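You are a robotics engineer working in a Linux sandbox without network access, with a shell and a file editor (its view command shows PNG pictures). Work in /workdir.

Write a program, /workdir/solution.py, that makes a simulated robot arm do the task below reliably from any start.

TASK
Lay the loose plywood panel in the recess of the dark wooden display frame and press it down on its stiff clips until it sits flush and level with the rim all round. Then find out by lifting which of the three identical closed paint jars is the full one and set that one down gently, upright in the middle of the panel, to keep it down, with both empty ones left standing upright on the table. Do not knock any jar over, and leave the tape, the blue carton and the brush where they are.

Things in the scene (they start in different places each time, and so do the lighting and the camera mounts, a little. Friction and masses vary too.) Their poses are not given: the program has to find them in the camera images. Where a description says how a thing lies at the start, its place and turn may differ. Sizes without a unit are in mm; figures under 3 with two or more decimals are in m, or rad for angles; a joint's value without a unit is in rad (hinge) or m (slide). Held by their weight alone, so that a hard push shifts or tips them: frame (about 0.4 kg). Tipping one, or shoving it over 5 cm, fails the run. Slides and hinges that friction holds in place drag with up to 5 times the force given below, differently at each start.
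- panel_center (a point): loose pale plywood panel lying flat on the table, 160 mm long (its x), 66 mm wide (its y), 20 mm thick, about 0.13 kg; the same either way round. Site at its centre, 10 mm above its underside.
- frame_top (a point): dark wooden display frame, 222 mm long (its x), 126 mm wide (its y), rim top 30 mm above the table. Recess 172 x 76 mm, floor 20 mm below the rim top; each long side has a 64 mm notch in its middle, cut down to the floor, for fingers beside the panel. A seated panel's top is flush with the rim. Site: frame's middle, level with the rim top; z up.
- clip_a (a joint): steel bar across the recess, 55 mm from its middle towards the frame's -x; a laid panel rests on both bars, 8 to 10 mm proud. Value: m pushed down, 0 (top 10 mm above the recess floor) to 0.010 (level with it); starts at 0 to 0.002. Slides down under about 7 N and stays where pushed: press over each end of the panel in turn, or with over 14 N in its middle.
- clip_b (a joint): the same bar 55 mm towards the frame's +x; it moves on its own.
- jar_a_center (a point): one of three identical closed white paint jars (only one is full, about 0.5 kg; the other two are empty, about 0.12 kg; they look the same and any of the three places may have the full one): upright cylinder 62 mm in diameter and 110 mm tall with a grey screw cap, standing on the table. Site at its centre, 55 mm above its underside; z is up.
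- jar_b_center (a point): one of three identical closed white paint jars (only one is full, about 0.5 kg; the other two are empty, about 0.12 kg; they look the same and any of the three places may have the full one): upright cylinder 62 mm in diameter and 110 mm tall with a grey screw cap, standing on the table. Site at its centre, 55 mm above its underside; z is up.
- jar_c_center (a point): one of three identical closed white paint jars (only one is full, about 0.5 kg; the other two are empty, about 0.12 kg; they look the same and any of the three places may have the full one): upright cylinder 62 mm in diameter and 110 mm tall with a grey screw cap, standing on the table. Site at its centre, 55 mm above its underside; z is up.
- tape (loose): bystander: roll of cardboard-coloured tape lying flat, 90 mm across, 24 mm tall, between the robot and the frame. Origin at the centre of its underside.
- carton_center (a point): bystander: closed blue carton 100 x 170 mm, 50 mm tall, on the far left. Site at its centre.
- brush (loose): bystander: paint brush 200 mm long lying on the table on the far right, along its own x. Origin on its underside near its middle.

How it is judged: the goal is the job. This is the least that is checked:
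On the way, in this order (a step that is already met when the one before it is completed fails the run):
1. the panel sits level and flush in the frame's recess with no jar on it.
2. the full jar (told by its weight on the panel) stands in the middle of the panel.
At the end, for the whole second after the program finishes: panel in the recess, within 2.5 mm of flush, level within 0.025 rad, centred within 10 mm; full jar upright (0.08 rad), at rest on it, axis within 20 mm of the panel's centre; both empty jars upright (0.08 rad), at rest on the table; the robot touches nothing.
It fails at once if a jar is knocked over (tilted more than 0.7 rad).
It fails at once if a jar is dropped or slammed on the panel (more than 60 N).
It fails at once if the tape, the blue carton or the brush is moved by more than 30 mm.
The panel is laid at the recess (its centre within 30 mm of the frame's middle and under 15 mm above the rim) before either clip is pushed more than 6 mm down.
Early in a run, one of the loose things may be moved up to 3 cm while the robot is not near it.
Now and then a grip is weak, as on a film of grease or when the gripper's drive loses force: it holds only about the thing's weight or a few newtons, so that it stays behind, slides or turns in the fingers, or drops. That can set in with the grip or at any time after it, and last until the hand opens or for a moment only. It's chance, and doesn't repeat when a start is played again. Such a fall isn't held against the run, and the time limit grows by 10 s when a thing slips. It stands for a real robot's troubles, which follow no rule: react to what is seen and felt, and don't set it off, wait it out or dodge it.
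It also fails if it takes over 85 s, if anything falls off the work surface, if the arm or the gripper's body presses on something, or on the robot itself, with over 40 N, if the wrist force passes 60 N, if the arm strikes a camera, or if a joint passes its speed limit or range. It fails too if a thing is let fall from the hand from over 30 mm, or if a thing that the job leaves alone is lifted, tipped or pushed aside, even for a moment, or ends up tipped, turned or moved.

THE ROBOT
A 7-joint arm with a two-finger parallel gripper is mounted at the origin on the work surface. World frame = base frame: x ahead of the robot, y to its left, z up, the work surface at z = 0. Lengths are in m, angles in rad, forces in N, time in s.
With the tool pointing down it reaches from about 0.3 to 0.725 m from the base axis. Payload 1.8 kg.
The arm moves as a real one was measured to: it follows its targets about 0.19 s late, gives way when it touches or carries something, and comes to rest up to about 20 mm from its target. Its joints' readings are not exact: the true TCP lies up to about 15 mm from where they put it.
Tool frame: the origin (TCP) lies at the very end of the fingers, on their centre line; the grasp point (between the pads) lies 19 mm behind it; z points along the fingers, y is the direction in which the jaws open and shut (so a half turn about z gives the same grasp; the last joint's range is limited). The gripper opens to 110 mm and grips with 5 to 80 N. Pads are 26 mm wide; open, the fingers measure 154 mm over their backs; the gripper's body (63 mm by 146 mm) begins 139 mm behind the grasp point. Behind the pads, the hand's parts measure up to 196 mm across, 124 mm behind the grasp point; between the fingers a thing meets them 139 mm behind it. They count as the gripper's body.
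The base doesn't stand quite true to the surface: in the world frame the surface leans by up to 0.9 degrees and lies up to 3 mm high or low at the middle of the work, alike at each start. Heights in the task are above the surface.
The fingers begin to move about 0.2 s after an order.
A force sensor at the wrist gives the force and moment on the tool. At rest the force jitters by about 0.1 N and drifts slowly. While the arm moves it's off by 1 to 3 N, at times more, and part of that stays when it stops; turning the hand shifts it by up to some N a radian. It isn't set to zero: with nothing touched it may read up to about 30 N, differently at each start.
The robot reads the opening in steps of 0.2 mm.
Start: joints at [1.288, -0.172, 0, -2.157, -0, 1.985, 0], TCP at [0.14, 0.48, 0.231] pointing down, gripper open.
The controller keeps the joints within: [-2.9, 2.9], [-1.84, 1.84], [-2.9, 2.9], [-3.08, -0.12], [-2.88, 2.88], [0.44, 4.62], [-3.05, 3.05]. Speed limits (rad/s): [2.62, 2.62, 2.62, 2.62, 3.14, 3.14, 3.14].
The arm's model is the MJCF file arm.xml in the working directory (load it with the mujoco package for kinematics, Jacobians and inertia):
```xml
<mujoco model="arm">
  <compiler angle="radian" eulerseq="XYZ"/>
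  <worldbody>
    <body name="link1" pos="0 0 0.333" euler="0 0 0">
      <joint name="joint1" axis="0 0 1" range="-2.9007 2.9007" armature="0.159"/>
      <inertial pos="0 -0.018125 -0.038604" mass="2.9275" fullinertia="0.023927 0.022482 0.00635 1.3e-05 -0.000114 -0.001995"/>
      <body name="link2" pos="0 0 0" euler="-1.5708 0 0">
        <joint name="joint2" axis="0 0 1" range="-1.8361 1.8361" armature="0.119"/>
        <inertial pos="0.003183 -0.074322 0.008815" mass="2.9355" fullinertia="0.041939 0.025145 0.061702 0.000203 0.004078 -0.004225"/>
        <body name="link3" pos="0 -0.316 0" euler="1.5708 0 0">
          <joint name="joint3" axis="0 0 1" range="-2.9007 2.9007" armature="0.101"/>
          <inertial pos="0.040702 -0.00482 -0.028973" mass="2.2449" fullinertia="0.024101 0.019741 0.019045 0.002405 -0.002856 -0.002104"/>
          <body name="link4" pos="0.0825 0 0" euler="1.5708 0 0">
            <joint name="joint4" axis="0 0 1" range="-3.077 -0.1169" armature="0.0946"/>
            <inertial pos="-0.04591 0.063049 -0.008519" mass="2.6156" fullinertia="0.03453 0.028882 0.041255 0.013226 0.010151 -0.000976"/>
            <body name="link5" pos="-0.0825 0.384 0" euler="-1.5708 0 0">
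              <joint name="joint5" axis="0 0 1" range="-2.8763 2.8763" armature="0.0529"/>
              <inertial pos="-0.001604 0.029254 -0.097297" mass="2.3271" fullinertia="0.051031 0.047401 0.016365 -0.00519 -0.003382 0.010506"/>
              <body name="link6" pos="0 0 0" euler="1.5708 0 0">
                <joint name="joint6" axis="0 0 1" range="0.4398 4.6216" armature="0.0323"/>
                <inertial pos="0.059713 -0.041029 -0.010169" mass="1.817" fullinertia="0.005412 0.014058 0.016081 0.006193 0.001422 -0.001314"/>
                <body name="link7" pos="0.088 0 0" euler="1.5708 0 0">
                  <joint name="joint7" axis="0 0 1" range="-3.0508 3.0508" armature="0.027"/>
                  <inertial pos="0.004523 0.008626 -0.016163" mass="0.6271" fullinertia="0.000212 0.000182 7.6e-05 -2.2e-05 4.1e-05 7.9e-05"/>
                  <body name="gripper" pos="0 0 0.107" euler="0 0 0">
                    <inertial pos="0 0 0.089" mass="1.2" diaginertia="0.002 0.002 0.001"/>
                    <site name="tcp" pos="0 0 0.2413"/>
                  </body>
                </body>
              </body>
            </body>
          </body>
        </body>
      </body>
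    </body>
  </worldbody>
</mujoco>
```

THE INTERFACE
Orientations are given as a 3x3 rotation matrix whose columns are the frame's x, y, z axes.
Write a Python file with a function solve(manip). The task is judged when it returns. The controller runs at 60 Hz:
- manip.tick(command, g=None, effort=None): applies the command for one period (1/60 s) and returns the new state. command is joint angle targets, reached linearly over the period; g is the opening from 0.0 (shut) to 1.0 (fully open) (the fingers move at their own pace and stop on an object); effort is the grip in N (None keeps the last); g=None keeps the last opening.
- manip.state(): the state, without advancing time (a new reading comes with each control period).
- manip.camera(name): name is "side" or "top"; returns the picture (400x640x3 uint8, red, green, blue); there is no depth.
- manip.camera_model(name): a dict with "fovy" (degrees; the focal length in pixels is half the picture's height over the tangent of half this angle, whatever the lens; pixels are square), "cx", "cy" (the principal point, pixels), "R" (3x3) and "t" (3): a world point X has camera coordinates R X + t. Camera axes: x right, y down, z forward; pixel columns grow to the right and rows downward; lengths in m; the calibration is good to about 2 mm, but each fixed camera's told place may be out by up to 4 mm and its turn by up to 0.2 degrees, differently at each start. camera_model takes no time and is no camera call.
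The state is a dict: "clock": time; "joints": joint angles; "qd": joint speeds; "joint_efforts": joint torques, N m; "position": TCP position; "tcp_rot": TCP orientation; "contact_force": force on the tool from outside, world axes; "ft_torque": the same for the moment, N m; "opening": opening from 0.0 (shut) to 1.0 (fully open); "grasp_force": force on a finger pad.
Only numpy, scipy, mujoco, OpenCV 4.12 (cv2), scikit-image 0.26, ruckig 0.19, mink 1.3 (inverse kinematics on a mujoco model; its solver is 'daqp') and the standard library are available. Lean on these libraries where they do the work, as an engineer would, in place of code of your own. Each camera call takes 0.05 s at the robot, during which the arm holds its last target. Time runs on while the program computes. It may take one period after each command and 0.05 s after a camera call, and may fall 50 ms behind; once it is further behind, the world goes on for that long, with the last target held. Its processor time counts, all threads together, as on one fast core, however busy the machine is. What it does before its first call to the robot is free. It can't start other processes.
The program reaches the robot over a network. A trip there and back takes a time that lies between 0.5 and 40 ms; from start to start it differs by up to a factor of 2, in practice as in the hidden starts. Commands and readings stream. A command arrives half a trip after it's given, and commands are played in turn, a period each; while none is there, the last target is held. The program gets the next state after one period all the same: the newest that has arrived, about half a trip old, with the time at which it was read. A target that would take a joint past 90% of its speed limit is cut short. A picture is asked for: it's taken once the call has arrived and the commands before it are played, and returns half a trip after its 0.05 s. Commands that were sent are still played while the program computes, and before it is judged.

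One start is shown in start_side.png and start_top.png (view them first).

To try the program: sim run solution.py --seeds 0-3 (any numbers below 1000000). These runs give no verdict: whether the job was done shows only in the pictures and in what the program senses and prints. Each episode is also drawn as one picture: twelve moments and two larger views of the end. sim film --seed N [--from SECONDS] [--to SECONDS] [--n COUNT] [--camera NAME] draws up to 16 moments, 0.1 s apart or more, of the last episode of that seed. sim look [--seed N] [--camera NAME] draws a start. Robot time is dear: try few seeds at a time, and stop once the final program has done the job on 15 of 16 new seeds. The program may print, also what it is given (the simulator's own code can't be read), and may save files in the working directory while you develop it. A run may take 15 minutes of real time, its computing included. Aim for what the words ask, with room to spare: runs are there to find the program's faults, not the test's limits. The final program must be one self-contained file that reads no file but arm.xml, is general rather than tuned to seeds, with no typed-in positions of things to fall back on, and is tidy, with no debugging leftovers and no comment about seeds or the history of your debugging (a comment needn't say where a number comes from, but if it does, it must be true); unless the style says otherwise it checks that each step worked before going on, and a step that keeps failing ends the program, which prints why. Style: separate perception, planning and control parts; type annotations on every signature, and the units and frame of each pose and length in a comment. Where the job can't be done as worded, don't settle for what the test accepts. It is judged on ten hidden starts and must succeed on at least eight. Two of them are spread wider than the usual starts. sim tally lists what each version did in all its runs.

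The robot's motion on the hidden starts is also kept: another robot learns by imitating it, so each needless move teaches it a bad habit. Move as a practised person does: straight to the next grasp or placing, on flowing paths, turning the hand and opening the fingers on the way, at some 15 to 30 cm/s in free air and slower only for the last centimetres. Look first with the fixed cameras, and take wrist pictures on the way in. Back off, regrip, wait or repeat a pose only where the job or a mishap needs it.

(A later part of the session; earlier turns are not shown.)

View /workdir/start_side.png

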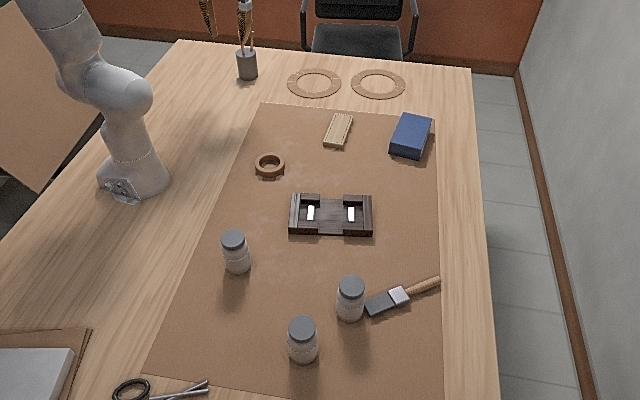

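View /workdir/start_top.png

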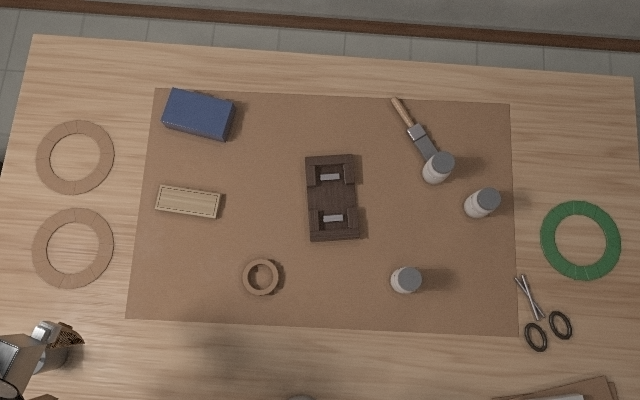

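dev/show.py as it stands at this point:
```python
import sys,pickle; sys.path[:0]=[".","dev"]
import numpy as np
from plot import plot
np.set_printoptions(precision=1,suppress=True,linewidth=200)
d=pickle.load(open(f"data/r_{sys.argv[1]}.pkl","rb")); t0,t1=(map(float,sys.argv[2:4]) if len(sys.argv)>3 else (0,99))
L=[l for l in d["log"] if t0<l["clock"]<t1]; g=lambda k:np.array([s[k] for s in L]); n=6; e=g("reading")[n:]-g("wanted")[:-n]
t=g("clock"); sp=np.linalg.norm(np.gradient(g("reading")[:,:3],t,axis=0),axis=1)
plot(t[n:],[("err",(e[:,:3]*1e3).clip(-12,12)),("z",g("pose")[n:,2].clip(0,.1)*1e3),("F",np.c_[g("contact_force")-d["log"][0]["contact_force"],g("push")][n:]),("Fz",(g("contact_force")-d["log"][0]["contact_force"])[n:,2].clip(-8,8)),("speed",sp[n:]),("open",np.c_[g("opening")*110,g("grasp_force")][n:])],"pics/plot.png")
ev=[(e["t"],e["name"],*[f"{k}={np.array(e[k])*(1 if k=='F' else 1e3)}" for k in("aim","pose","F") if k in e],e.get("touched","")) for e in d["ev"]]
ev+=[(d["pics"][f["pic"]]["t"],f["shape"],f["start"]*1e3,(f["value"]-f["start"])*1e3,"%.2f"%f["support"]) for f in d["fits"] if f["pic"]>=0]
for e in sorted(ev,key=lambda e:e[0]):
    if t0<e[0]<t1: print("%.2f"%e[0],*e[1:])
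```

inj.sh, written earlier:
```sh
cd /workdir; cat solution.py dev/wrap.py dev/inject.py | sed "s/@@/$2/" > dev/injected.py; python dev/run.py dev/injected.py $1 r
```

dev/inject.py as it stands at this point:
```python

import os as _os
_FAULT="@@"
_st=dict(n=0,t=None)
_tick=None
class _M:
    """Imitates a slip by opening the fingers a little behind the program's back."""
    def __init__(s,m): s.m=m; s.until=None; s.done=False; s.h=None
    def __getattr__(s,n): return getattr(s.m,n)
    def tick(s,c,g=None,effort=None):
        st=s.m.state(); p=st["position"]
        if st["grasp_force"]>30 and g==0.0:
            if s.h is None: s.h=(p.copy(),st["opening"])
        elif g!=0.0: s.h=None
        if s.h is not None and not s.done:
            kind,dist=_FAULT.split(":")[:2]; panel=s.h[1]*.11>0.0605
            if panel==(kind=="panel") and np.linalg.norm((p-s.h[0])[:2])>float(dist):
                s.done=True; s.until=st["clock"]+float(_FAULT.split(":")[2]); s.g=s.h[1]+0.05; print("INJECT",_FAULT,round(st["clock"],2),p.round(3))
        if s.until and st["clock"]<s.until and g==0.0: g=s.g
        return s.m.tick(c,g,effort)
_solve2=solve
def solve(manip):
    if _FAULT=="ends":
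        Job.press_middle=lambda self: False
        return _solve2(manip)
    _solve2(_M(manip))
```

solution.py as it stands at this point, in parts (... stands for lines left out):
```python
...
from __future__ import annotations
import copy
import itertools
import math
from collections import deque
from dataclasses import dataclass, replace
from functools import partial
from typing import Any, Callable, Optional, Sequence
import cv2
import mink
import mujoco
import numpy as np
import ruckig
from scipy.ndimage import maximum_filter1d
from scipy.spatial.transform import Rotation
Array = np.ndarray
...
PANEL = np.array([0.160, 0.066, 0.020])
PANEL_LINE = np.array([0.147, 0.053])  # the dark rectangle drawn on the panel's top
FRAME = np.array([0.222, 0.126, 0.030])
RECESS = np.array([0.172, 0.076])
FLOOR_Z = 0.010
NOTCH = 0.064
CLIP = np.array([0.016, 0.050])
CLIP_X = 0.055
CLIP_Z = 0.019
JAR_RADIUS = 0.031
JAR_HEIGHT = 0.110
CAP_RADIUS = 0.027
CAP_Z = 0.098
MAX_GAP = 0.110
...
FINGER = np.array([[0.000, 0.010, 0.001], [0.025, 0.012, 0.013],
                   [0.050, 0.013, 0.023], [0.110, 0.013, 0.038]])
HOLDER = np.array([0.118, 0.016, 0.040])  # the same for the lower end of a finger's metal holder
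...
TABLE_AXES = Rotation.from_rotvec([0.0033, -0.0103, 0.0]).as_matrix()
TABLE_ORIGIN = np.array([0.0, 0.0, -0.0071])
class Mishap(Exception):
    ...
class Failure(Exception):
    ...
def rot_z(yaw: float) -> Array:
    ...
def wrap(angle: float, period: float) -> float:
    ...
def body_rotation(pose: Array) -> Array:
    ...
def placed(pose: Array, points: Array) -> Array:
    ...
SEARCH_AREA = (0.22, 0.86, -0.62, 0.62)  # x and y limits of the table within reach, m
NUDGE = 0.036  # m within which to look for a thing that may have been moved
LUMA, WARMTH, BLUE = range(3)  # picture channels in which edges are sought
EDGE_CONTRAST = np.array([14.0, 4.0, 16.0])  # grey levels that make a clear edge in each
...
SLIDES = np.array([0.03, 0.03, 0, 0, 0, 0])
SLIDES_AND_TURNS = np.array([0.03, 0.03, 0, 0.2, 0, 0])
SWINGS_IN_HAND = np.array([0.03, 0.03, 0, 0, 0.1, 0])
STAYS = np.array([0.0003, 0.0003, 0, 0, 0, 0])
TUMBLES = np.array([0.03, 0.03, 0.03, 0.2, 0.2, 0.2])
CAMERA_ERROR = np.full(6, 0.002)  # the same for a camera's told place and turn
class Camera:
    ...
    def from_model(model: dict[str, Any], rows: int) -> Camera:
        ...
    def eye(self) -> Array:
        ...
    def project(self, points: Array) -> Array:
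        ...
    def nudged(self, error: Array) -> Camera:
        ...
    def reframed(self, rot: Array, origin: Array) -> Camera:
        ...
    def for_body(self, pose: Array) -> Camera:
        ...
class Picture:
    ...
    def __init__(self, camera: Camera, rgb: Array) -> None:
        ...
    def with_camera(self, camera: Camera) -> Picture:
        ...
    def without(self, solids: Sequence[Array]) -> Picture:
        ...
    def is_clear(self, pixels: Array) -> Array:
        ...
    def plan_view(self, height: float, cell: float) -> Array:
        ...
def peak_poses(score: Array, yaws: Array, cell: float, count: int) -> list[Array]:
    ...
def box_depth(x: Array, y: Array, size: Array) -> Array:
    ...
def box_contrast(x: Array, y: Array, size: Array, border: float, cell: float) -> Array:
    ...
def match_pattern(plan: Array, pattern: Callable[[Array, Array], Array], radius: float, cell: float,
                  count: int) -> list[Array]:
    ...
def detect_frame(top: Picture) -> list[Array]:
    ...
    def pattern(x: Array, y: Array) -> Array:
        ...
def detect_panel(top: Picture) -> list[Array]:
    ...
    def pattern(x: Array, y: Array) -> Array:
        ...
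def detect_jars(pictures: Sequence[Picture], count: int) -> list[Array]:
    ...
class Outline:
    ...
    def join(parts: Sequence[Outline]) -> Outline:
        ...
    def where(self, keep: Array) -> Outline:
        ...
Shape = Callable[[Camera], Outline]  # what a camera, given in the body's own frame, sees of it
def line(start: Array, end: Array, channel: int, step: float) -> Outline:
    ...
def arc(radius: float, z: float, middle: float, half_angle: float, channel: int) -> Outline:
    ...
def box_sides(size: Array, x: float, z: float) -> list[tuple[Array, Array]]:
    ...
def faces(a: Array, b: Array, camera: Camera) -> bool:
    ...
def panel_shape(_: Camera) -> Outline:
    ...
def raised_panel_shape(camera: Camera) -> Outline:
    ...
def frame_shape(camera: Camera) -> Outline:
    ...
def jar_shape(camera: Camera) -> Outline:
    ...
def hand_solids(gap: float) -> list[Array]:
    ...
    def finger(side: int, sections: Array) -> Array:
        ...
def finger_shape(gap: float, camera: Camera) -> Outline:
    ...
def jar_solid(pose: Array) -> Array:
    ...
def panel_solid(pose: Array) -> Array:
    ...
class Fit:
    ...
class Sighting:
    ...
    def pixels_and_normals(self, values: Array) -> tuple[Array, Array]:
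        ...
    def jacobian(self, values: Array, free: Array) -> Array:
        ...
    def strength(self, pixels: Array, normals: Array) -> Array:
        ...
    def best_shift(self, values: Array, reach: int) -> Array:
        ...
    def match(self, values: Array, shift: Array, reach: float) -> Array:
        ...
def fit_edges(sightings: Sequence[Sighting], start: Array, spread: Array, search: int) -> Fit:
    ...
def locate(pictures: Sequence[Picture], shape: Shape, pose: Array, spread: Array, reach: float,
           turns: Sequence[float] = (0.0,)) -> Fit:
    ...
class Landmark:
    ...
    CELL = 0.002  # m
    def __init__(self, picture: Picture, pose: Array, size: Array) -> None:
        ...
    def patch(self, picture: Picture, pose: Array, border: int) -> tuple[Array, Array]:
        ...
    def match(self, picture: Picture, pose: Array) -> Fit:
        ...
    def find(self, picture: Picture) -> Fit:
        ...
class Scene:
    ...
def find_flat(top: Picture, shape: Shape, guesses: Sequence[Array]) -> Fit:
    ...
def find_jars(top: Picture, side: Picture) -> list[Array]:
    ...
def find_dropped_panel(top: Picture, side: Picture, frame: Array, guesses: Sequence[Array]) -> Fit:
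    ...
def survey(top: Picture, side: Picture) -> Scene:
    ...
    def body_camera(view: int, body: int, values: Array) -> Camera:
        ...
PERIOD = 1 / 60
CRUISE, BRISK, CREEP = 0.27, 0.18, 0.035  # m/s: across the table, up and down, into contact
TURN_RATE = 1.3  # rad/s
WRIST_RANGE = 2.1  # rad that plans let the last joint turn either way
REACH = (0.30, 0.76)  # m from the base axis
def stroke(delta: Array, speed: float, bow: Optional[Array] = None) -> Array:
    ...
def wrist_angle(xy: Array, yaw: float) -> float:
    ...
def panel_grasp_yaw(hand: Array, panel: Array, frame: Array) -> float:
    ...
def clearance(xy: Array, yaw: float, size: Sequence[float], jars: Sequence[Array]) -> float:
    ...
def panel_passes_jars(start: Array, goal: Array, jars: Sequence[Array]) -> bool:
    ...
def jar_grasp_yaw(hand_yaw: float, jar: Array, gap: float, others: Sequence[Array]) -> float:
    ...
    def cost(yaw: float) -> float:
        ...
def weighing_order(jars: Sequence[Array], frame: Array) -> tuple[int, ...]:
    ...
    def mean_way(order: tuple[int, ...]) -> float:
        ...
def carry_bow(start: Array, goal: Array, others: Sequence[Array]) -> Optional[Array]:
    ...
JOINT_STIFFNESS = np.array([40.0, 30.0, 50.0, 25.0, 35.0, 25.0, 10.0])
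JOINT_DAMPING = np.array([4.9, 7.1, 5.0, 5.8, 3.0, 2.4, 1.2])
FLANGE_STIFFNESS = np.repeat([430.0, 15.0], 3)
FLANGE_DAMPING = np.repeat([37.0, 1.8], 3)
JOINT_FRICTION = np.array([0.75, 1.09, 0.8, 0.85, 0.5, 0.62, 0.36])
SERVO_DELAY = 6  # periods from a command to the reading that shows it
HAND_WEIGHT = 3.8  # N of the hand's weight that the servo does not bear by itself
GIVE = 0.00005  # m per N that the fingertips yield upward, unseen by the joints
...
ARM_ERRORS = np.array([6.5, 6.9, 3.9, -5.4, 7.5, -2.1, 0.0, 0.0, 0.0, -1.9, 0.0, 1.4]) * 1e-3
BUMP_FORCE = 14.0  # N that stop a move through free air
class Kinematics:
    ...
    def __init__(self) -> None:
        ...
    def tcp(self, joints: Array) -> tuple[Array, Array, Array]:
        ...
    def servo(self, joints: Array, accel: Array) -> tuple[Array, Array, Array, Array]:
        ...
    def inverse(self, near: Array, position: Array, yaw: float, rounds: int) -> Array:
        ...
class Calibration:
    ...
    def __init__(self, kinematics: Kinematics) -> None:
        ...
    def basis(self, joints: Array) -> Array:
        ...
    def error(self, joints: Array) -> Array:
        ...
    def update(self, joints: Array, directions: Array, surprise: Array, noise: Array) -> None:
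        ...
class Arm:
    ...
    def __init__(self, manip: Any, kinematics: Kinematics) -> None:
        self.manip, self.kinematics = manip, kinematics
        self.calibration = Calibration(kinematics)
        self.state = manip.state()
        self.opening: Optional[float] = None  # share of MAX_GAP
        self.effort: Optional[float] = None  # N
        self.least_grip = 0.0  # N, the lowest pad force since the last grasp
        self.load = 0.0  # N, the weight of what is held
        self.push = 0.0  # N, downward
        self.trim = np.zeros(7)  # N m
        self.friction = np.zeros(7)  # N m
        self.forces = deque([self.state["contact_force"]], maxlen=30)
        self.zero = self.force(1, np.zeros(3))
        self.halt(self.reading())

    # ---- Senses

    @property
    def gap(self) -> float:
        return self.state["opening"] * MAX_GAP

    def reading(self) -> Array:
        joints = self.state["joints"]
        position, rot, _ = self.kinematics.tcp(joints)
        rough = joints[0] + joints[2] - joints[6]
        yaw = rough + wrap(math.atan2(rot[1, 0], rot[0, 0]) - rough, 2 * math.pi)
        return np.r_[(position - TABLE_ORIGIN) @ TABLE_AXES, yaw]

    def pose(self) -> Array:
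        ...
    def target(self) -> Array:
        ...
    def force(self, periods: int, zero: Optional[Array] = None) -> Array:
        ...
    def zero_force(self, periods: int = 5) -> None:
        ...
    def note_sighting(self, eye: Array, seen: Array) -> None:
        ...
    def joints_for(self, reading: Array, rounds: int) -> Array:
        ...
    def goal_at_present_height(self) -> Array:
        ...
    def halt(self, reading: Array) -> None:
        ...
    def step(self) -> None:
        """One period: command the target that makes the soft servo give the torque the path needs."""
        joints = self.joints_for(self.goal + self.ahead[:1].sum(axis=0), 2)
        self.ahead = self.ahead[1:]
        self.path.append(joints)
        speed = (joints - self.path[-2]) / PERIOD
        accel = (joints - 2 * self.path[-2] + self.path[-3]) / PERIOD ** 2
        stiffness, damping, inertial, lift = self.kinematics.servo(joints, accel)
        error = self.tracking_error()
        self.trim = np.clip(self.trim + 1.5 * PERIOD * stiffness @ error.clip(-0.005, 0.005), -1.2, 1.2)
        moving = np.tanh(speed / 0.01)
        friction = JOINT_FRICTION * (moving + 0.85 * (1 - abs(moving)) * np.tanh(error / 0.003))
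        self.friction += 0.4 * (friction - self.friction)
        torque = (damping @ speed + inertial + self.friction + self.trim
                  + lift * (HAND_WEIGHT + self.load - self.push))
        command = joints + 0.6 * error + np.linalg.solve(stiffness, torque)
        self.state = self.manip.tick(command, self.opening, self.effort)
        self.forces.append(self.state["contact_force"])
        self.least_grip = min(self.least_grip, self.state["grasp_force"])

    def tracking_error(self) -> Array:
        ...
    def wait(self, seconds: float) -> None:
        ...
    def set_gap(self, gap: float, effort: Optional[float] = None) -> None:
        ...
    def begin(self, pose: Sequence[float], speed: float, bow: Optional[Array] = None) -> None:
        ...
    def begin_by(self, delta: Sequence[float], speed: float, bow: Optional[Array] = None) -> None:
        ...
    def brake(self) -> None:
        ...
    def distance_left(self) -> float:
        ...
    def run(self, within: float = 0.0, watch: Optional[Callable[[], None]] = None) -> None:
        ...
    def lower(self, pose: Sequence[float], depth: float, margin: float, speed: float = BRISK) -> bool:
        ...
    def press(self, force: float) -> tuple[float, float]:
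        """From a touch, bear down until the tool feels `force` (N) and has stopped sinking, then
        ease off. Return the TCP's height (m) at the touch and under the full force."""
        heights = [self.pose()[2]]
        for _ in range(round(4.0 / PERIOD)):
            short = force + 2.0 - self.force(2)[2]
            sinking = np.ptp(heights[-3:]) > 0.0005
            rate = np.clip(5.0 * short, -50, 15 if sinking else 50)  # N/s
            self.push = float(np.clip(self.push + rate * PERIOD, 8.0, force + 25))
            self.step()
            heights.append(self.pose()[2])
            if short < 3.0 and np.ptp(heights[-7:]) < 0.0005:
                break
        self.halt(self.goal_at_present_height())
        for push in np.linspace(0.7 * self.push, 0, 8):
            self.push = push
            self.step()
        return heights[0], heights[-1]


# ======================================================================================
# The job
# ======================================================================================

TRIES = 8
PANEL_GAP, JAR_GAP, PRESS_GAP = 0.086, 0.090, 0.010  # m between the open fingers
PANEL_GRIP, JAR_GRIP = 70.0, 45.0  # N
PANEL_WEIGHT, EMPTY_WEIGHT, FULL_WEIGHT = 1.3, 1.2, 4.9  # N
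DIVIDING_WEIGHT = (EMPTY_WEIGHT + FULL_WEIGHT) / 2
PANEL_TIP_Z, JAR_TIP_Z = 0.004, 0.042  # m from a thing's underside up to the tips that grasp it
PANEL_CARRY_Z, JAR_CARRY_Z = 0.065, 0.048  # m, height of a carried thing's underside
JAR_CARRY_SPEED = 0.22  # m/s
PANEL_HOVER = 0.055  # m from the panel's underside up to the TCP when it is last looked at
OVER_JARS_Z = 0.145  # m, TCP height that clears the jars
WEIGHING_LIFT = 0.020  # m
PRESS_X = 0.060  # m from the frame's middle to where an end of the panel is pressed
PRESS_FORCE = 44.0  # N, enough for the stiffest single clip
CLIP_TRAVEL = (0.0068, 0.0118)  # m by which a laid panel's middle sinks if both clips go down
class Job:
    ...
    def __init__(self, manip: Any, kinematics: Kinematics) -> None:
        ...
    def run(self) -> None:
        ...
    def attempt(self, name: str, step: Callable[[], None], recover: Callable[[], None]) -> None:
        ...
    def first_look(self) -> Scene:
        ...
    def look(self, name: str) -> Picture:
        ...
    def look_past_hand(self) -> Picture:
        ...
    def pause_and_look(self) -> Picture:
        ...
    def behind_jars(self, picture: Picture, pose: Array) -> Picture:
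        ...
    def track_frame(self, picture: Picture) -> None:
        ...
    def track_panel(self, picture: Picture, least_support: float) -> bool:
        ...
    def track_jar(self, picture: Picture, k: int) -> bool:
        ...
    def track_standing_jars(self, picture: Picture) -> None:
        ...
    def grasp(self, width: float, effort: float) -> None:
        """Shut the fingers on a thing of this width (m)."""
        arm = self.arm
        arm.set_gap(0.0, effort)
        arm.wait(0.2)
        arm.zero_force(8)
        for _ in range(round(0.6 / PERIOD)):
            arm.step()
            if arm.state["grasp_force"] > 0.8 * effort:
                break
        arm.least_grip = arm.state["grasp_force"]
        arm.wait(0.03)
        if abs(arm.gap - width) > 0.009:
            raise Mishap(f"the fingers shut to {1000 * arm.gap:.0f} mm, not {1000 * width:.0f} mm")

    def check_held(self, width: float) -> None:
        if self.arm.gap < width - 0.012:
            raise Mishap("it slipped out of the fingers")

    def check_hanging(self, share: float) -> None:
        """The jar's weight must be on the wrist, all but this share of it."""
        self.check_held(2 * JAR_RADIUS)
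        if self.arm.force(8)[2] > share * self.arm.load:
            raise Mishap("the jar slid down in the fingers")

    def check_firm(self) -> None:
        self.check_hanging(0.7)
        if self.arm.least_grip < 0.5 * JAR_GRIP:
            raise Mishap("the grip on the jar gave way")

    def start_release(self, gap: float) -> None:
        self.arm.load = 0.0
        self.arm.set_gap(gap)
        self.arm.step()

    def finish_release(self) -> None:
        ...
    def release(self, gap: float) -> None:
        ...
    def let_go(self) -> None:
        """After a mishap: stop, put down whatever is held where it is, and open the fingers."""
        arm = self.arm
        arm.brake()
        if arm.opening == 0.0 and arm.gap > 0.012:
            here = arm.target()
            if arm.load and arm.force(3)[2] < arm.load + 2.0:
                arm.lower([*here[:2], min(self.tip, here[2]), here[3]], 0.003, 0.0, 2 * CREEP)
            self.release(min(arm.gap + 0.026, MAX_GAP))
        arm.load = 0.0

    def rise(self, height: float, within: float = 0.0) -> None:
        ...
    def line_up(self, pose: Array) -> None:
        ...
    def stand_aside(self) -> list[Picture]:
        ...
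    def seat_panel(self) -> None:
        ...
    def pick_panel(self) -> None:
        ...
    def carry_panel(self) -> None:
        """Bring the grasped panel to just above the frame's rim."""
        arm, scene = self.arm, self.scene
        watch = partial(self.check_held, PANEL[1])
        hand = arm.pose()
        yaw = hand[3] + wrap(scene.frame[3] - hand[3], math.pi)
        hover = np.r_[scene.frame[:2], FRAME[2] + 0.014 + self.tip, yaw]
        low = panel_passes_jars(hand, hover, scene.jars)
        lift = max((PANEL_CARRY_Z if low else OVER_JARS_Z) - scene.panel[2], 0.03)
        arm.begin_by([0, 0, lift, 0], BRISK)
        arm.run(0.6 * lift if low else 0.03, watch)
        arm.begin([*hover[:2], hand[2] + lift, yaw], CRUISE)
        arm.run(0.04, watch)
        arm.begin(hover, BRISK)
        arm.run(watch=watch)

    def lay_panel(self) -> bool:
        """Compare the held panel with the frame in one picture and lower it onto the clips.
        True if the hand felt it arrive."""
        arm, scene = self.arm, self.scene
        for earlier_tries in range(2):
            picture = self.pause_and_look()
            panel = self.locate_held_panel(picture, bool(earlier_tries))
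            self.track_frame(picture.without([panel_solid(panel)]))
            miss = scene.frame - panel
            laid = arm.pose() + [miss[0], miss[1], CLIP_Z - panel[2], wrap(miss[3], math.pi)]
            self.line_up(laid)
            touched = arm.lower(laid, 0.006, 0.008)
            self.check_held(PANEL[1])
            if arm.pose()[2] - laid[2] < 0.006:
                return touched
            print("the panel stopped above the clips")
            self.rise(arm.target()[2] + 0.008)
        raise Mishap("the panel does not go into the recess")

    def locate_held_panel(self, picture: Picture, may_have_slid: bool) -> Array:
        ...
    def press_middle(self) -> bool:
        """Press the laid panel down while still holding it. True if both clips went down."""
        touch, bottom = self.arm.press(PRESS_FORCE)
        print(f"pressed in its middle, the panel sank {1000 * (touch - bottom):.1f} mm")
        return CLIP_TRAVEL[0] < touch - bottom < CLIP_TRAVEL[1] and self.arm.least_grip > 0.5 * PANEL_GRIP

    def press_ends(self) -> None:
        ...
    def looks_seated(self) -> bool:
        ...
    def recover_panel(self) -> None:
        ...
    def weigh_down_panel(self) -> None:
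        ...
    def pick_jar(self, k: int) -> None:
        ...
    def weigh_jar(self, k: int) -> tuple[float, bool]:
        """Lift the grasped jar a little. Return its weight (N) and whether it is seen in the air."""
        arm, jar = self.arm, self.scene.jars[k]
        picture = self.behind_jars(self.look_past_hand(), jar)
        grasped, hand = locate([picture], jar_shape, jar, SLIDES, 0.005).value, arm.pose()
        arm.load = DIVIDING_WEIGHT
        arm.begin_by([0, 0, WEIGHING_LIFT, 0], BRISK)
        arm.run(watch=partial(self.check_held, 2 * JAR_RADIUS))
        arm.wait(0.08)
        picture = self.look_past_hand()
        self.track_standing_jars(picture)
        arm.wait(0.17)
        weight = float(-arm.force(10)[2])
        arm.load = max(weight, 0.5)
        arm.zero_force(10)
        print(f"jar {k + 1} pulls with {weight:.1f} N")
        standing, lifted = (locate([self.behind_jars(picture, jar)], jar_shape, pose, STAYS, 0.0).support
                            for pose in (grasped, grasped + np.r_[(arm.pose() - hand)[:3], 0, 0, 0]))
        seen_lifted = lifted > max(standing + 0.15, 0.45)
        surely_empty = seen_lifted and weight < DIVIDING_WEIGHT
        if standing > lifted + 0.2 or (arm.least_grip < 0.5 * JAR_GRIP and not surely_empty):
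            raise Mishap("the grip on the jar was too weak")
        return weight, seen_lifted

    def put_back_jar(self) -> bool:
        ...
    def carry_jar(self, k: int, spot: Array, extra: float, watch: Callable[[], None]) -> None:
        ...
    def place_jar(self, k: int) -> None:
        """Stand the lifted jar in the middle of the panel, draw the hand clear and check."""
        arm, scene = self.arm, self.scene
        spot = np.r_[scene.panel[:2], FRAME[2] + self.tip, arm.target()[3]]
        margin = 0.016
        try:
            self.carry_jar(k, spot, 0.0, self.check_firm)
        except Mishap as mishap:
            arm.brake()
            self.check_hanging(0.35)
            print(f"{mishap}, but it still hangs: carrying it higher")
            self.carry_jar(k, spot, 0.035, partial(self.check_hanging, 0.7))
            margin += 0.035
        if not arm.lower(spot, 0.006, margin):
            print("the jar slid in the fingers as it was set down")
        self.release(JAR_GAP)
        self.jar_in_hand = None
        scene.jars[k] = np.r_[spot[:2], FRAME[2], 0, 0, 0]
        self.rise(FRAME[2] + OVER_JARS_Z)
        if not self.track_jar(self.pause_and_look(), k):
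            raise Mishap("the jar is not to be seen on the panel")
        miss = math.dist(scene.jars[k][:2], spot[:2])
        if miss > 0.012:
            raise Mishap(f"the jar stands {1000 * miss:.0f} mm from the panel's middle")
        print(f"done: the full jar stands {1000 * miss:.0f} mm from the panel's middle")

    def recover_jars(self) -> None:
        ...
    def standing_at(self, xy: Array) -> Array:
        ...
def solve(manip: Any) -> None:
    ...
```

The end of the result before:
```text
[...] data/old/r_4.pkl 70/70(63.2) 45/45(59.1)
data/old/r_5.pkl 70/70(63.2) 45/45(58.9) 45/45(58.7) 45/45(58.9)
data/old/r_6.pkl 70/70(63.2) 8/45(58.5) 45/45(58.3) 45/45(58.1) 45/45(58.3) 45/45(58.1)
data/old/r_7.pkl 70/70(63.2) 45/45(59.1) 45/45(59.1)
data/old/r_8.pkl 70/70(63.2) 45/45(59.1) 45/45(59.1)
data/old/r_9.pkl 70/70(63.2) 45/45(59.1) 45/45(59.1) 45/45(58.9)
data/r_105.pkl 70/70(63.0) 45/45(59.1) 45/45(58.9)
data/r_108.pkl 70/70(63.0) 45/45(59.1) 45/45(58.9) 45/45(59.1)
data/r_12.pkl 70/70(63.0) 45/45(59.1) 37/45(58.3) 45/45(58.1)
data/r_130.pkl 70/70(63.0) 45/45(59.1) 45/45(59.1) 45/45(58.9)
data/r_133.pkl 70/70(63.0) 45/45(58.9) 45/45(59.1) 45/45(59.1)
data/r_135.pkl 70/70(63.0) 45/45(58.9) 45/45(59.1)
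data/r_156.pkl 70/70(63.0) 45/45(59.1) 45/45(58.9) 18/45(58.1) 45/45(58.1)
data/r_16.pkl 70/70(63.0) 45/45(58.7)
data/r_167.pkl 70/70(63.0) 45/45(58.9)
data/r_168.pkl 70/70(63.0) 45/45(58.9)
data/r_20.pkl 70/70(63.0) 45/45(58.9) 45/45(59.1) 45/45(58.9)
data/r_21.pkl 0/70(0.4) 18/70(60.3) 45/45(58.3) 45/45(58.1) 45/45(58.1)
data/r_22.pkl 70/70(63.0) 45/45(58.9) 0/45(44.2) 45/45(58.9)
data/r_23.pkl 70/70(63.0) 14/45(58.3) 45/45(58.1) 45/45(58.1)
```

```bash
cd /workdir && python - <<'E'
s=open("solution.py").read()
def rep(a,b):
    global s
    assert s.count(a)==1,(a,s.count(a)); s=s.replace(a,b)
rep('''        """Shut the fingers on a thing of this width (m)."""
        arm = self.arm
        arm.set_gap(0.0, effort)
''','''        """Shut the fingers on a thing of this width (m). They are not told to shut fully, lest
        they snap together and flick away a thing that slips out."""
        arm = self.arm
        arm.set_gap(width - SQUEEZE, effort)
''')
rep('''    def check_held(self, width: float) -> None:
        if self.arm.gap < width - 0.012:
            raise Mishap("it slipped out of the fingers")

    def check_hanging(self, share: float) -> None:
        """The jar's weight must be on the wrist, all but this share of it."""
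        self.check_held(2 * JAR_RADIUS)
        if self.arm.force(8)[2] > share * self.arm.load:
            raise Mishap("the jar slid down in the fingers")

    def check_firm(self) -> None:
        self.check_hanging(0.7)
        if self.arm.least_grip < 0.5 * JAR_GRIP:
            raise Mishap("the grip on the jar gave way")
''','''    def check_held(self) -> None:
        if not self.arm.is_holding:
            raise Mishap("it slipped out of the fingers")

    def check_firm(self) -> None:
        self.check_held()
        if self.arm.grip_gave_way:
            raise Mishap("the grip gave way")

    def check_hanging(self, share: float) -> None:
        """The jar's weight must be on the wrist, all but this share of it."""
        self.check_held()
        if self.arm.force(8)[2] > share * self.arm.load:
            raise Mishap("the jar slid down in the fingers")

    def check_hanging_firm(self) -> None:
        self.check_hanging(0.7)
        self.check_firm()
''')
rep("self.carry_jar(k, spot, 0.0, self.check_firm)","self.carry_jar(k, spot, 0.0, self.check_hanging_firm)")
rep('''    def reading(self) -> Array:''','''    @property
    def is_holding(self) -> bool:
        """Whether something keeps the gripping fingers apart."""
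        return self.effort is not None and self.gap > self.opening * MAX_GAP + 0.006

    @property
    def grip_gave_way(self) -> bool:
        return self.least_grip < 0.75 * self.effort

    def reading(self) -> Array:''')
rep('''        if arm.opening == 0.0 and arm.gap > 0.012:
            here = arm.target()
            if arm.load and arm.force(3)[2] < arm.load + 2.0:
                arm.lower([*here[:2], min(self.tip, here[2]), here[3]], 0.003, 0.0, 2 * CREEP)
            self.release(min(arm.gap + 0.026, MAX_GAP))
        arm.load = 0.0
''','''        if arm.is_holding and arm.load and arm.force(3)[2] < arm.load + 2.0:
            here = arm.target()
            arm.lower([*here[:2], min(self.tip, here[2]), here[3]], 0.003, 0.0, 2 * CREEP)
        if arm.effort is not None:
            self.release(min(max(arm.gap + 0.026, JAR_GAP), MAX_GAP))
''')
rep('''        watch = partial(self.check_held, PANEL[1])
''','')
rep('''        arm.run(0.6 * lift if low else 0.03, watch)
        arm.begin([*hover[:2], hand[2] + lift, yaw], CRUISE)
        arm.run(0.04, watch)
        arm.begin(hover, BRISK)
        arm.run(watch=watch)
''','''        arm.run(0.6 * lift if low else 0.03, self.check_firm)
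        arm.begin([*hover[:2], hand[2] + lift, yaw], CRUISE)
        arm.run(0.04, self.check_held)
        arm.begin(hover, BRISK)
        arm.run(watch=self.check_held)
''')
rep("            self.check_held(PANEL[1])\n","            self.check_held()\n")
rep("and self.arm.least_grip > 0.5 * PANEL_GRIP","and not self.arm.grip_gave_way")
rep("arm.run(watch=partial(self.check_held, 2 * JAR_RADIUS))","arm.run(watch=self.check_held)")
rep("(arm.least_grip < 0.5 * JAR_GRIP and not surely_empty)","(arm.grip_gave_way and not surely_empty)")
rep('''PANEL_GRIP, JAR_GRIP = 70.0, 45.0  # N
''','''PANEL_GRIP, JAR_GRIP = 70.0, 45.0  # N
SQUEEZE = 0.018  # m by which gripping fingers are told to shut beyond a thing's width
''')
rep("  # N\n        self.least_grip","  # N; None unless the fingers are gripping\n        self.least_grip")
open("solution.py","w").write(s)
E
cat > dev/inject.py <<'E'

_FAULT="@@"
class _M:
    """Imitates a slip by opening the fingers a little behind the program's back."""
    def __init__(s,m): s.m=m; s.until=None; s.done=False; s.h=None
    def __getattr__(s,n): return getattr(s.m,n)
    def tick(s,c,g=None,effort=None):
        st=s.m.state(); p=st["position"]
        if st["grasp_force"]>30 and effort:
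            if s.h is None: s.h=(p.copy(),st["opening"])
        elif not effort: s.h=None
        if s.h is not None and not s.done:
            kind,dist=_FAULT.split(":")[:2]
            if (effort>60)==(kind=="panel") and np.linalg.norm((p-s.h[0])[:2])>float(dist):
                s.done=True; s.until=st["clock"]+float(_FAULT.split(":")[2]); s.g=s.h[1]+0.05; print("INJECT",_FAULT,round(st["clock"],2),p.round(3))
        if s.until and st["clock"]<s.until and effort: g=s.g
        return s.m.tick(c,g,effort)
_solve2=solve
def solve(manip):
    _solve2(_M(manip))
E
bash dev/inj.sh 21 panel:0.04:0.3; python dev/show.py 21 0 24 | grep -v jar_shape
```

View /workdir/pics/plot.png

```text
seed 21: ran (45.01 s, 0.49 s of it while the program computed)
  : {'wrist_N': 44.91, 'joint_speed': 0.55}
    INJECT panel:0.04:0.3 4.95 [0.552 0.355 0.078]
    trying to seat the panel: it slipped out of the fingers
    pressed in its middle, the panel sank 9.2 mm
    the panel is not seated for certain: pressing its ends
    jar 2 pulls with 1.3 N
    jar 1 pulls with 2.1 N
    jar 3 pulls with 5.9 N
    done: the full jar stands 2 mm from the panel's middle
1 run
3.75 lower aim=[  548.1   399.1     4.  -1236.1] pose=[  548.3   398.9     5.2 -1237.9] F=[-0.3  0.  -0.4] False
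9.26 panel_shape [ 531.5  258.5    0.  -610.9    0.     0. ] [  0.2   1.2  -1.2 -30.2   5.7   4.5] 1.00
9.26 panel_shape [ 580.5  223.5    0.  -610.9    0.     0. ] [-27.   20.   -1.6 -30.5   2.9   3.9] 0.68
9.26 panel_shape [ 475.5  300.5    0.  -610.9    0.     0. ] [ 27.1 -18.6  -2.1 -35.9 -11.2   3.9] 0.63
9.26 raised_panel_shape [514.2 146.5  19.  -47.    0.    0. ] [-22.9 -29.5  54.2  31.8  39.5 -21.3] 0.32
9.26 panel_shape [ 531.7  259.7   -0.  -641.     0.     0. ] [-0.1 -0.4  0.  -2.4  0.   0. ] 1.00
12.70 lower aim=[ 531.5  259.3    4.  -643.5] pose=[ 531.5  259.     5.1 -644. ] F=[-0.1  0.3 -0.4] False
14.67 finger [507.9 105.4  48.6 149.7   0.    0. ] [0.6 1.7 0.  0.  0.  0. ] 0.98
14.67 raised_panel_shape [508.5 106.3  44.2 149.7   0.    0. ] [ 1.  -3.3  0.   0.  26.2  0. ] 0.86
15.43 lower aim=[508.  104.4  27.  148.8] pose=[508.2 105.4  29.  148.3] F=[-1.1 -0.5  6. ] True
16.77 press pose=[506.1 104.9  19.9 148.2] F=[-2.2  0.6 37.6] 
18.73 lower aim=[567.7 113.4  39.  148.8] pose=[567.9 112.3  29.7 148.2] F=[-0.4  0.   6. ] True
19.82 press pose=[567.1 112.1  26.6 148.3] F=[-1.4 -0.7 39.4] 
21.65 lower aim=[449.1  95.6  39.  148.8] pose=[449.7  95.7  29.4 149.5] F=[-0.6 -0.1  5.1] True
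22.77 press pose=[448.8  95.5  26.3 149.5] F=[-2.  -0.1 40.7]
```

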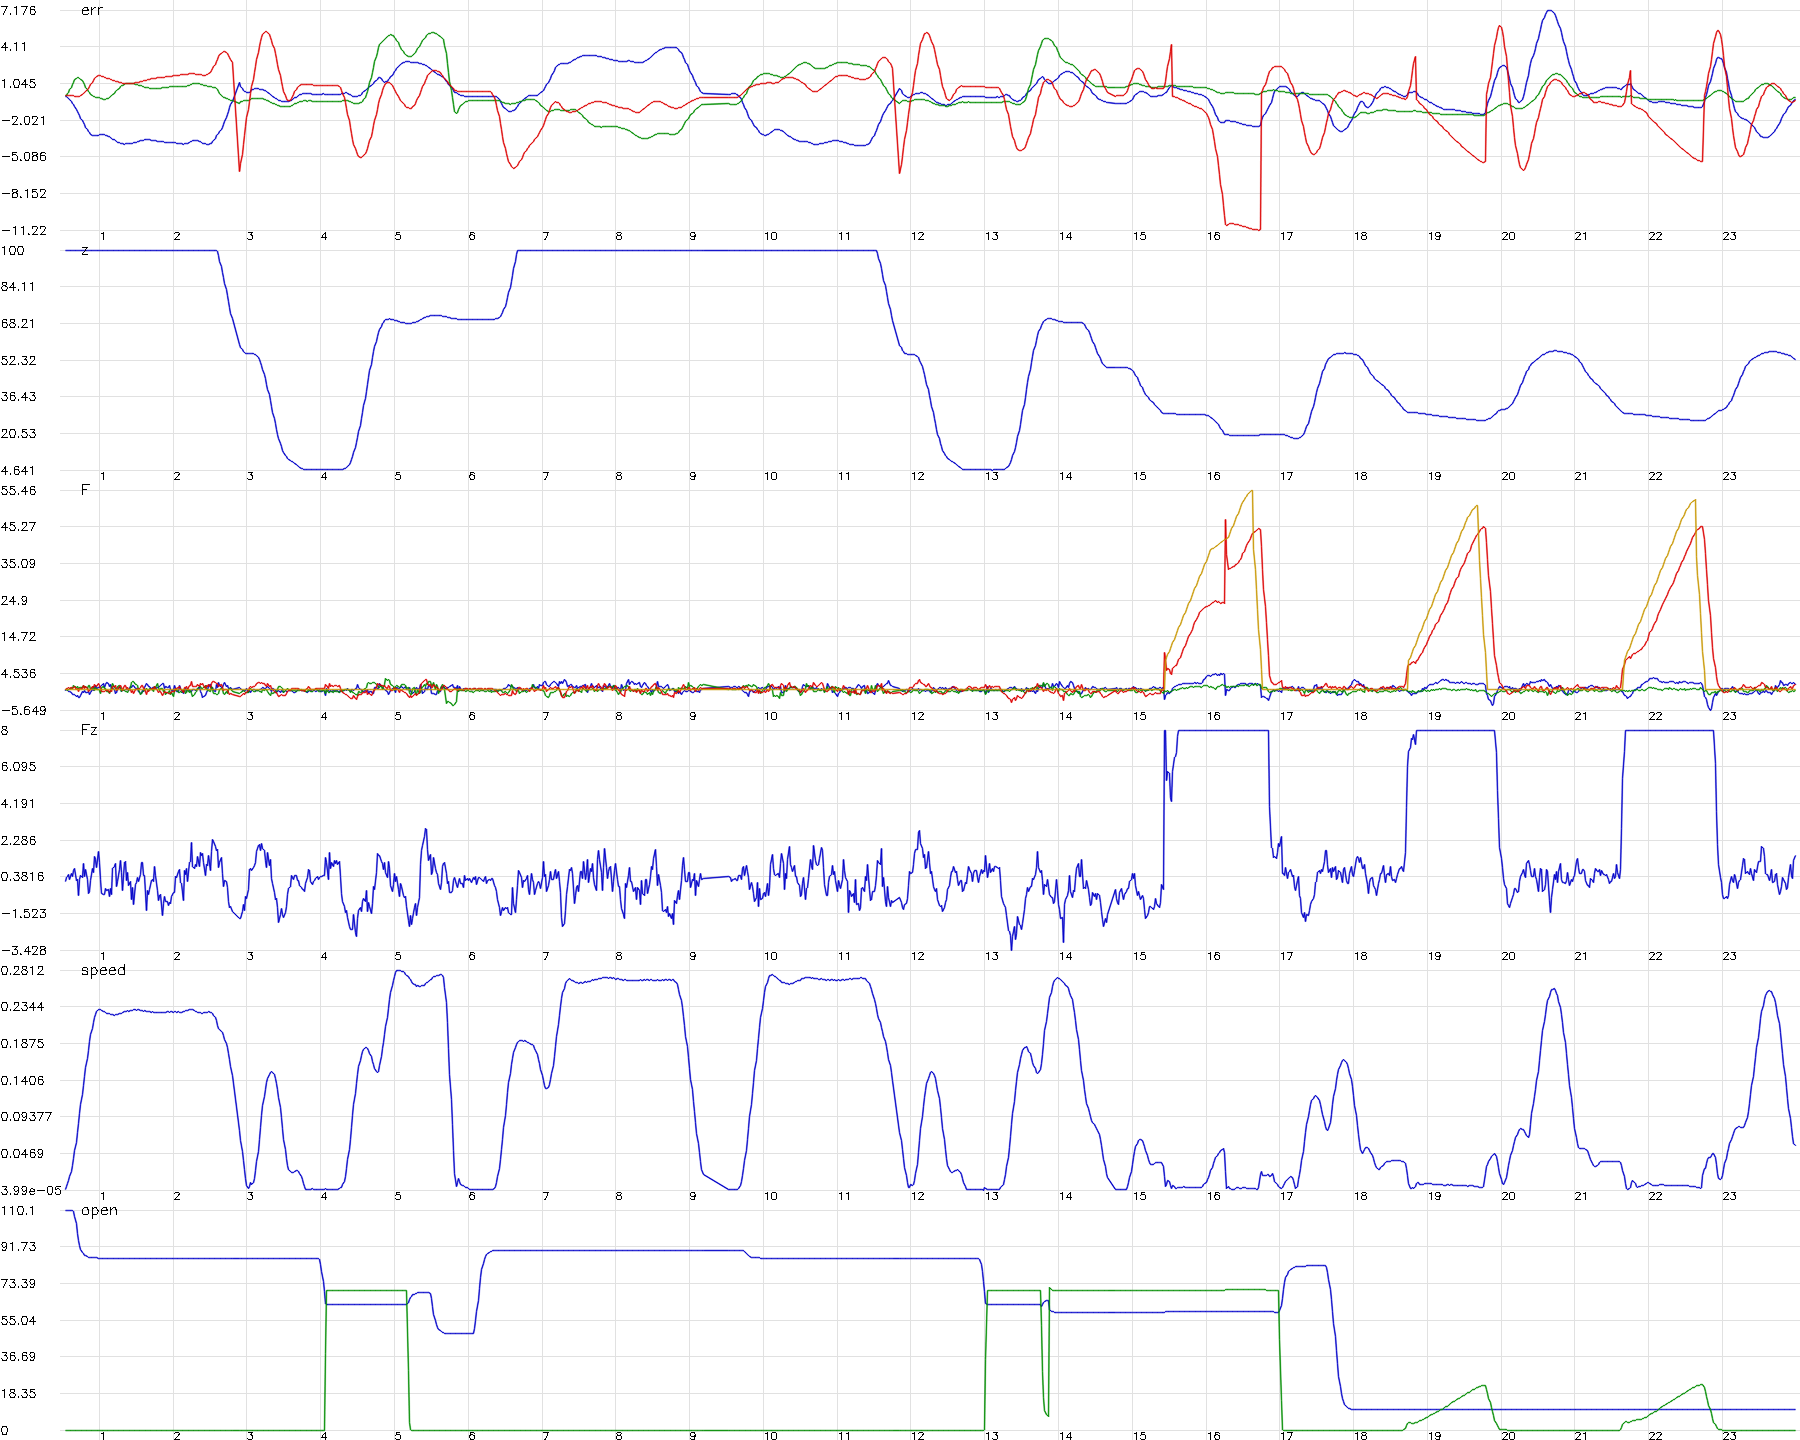

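```bash
cd /workdir && python - <<'E'
s=open("solution.py").read()
def rep(a,b):
    global s
    assert s.count(a)==1,(a,s.count(a)); s=s.replace(a,b)
rep('''        heights = [self.pose()[2]]
''','''        heights = [self.pose()[2]]
        self.least_grip = self.state["grasp_force"]
''')
rep("the lowest pad force since the last grasp","the lowest pad force since the last grasp or press began")
open("solution.py","w").write(s)
import ast,re
t=ast.parse(s)
names=[n.id for n in ast.walk(t) if isinstance(n,ast.Name)]+[n.attr for n in ast.walk(t) if isinstance(n,ast.Attribute)]
from collections import Counter
c=Counter(names)
for n in ast.walk(t):
    if isinstance(n,(ast.FunctionDef,ast.ClassDef)) and c[n.name]==0 and not n.name.startswith("__"): print("unused",n.name)
    if isinstance(n,ast.FunctionDef):
        if n.returns is None or any(a.annotation is None and a.arg!="self" for a in n.args.args): print("untyped",n.name)
    if isinstance(n,(ast.Import,ast.ImportFrom)):
        for a in n.names:
            if c[(a.asname or a.name)]==0: print("unused import",a.name)
for k,v in c.items():
    if k.isupper() and v==1: print("once",k)
print(max(map(len,s.splitlines())),sum(len(l)>110 for l in s.splitlines()))
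print(re.findall(r".*(?:seed|debug|TODO).*",s))
E
awk 'length>112{print FILENAME":"FNR": "length}' solution.py; bash dev/inj.sh 17 panel:0.17:0.3; bash dev/inj.sh 18 jar:0.03:0.1
```

```text
unused import annotations
once INTER_NEAREST
once COLOR_RGB2GRAY
once MORPH_ELLIPSE
once TM_CCORR
once SO3
once WARP_INVERSE_MAP
once SE3
once BORDER_REPLICATE
115 7
[]
solution.py:186: 115
solution.py:451: 114
solution.py:594: 114
solution.py:688: 113
seed 17: ran (35.73 s, 0.47 s of it while the program computed)
  : {'wrist_N': 43.01, 'joint_speed': 0.4}
    INJECT panel:0.17:0.3 4.72 [0.487 0.15  0.075]
    trying to seat the panel: it slipped out of the fingers
    pressed in its middle, the panel sank 9.1 mm
    jar 1 pulls with 1.0 N
    jar 2 pulls with 1.2 N
    jar 3 pulls with 5.2 N
    done: the full jar stands 1 mm from the panel's middle
1 run
seed 18: ran (21.62 s, 0.26 s of it while the program computed)
  : {'wrist_N': 44.23, 'joint_speed': 0.31}
    trying to seat the panel: the grip gave way
    pressed in its middle, the panel sank 9.4 mm
    jar 3 pulls with 5.8 N
    INJECT jar:0.03:0.1 16.12 [ 0.577 -0.167  0.101]
    the grip gave way, but it still hangs: carrying it higher
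    done: the full jar stands 4 mm from the panel's middle
1 run
```

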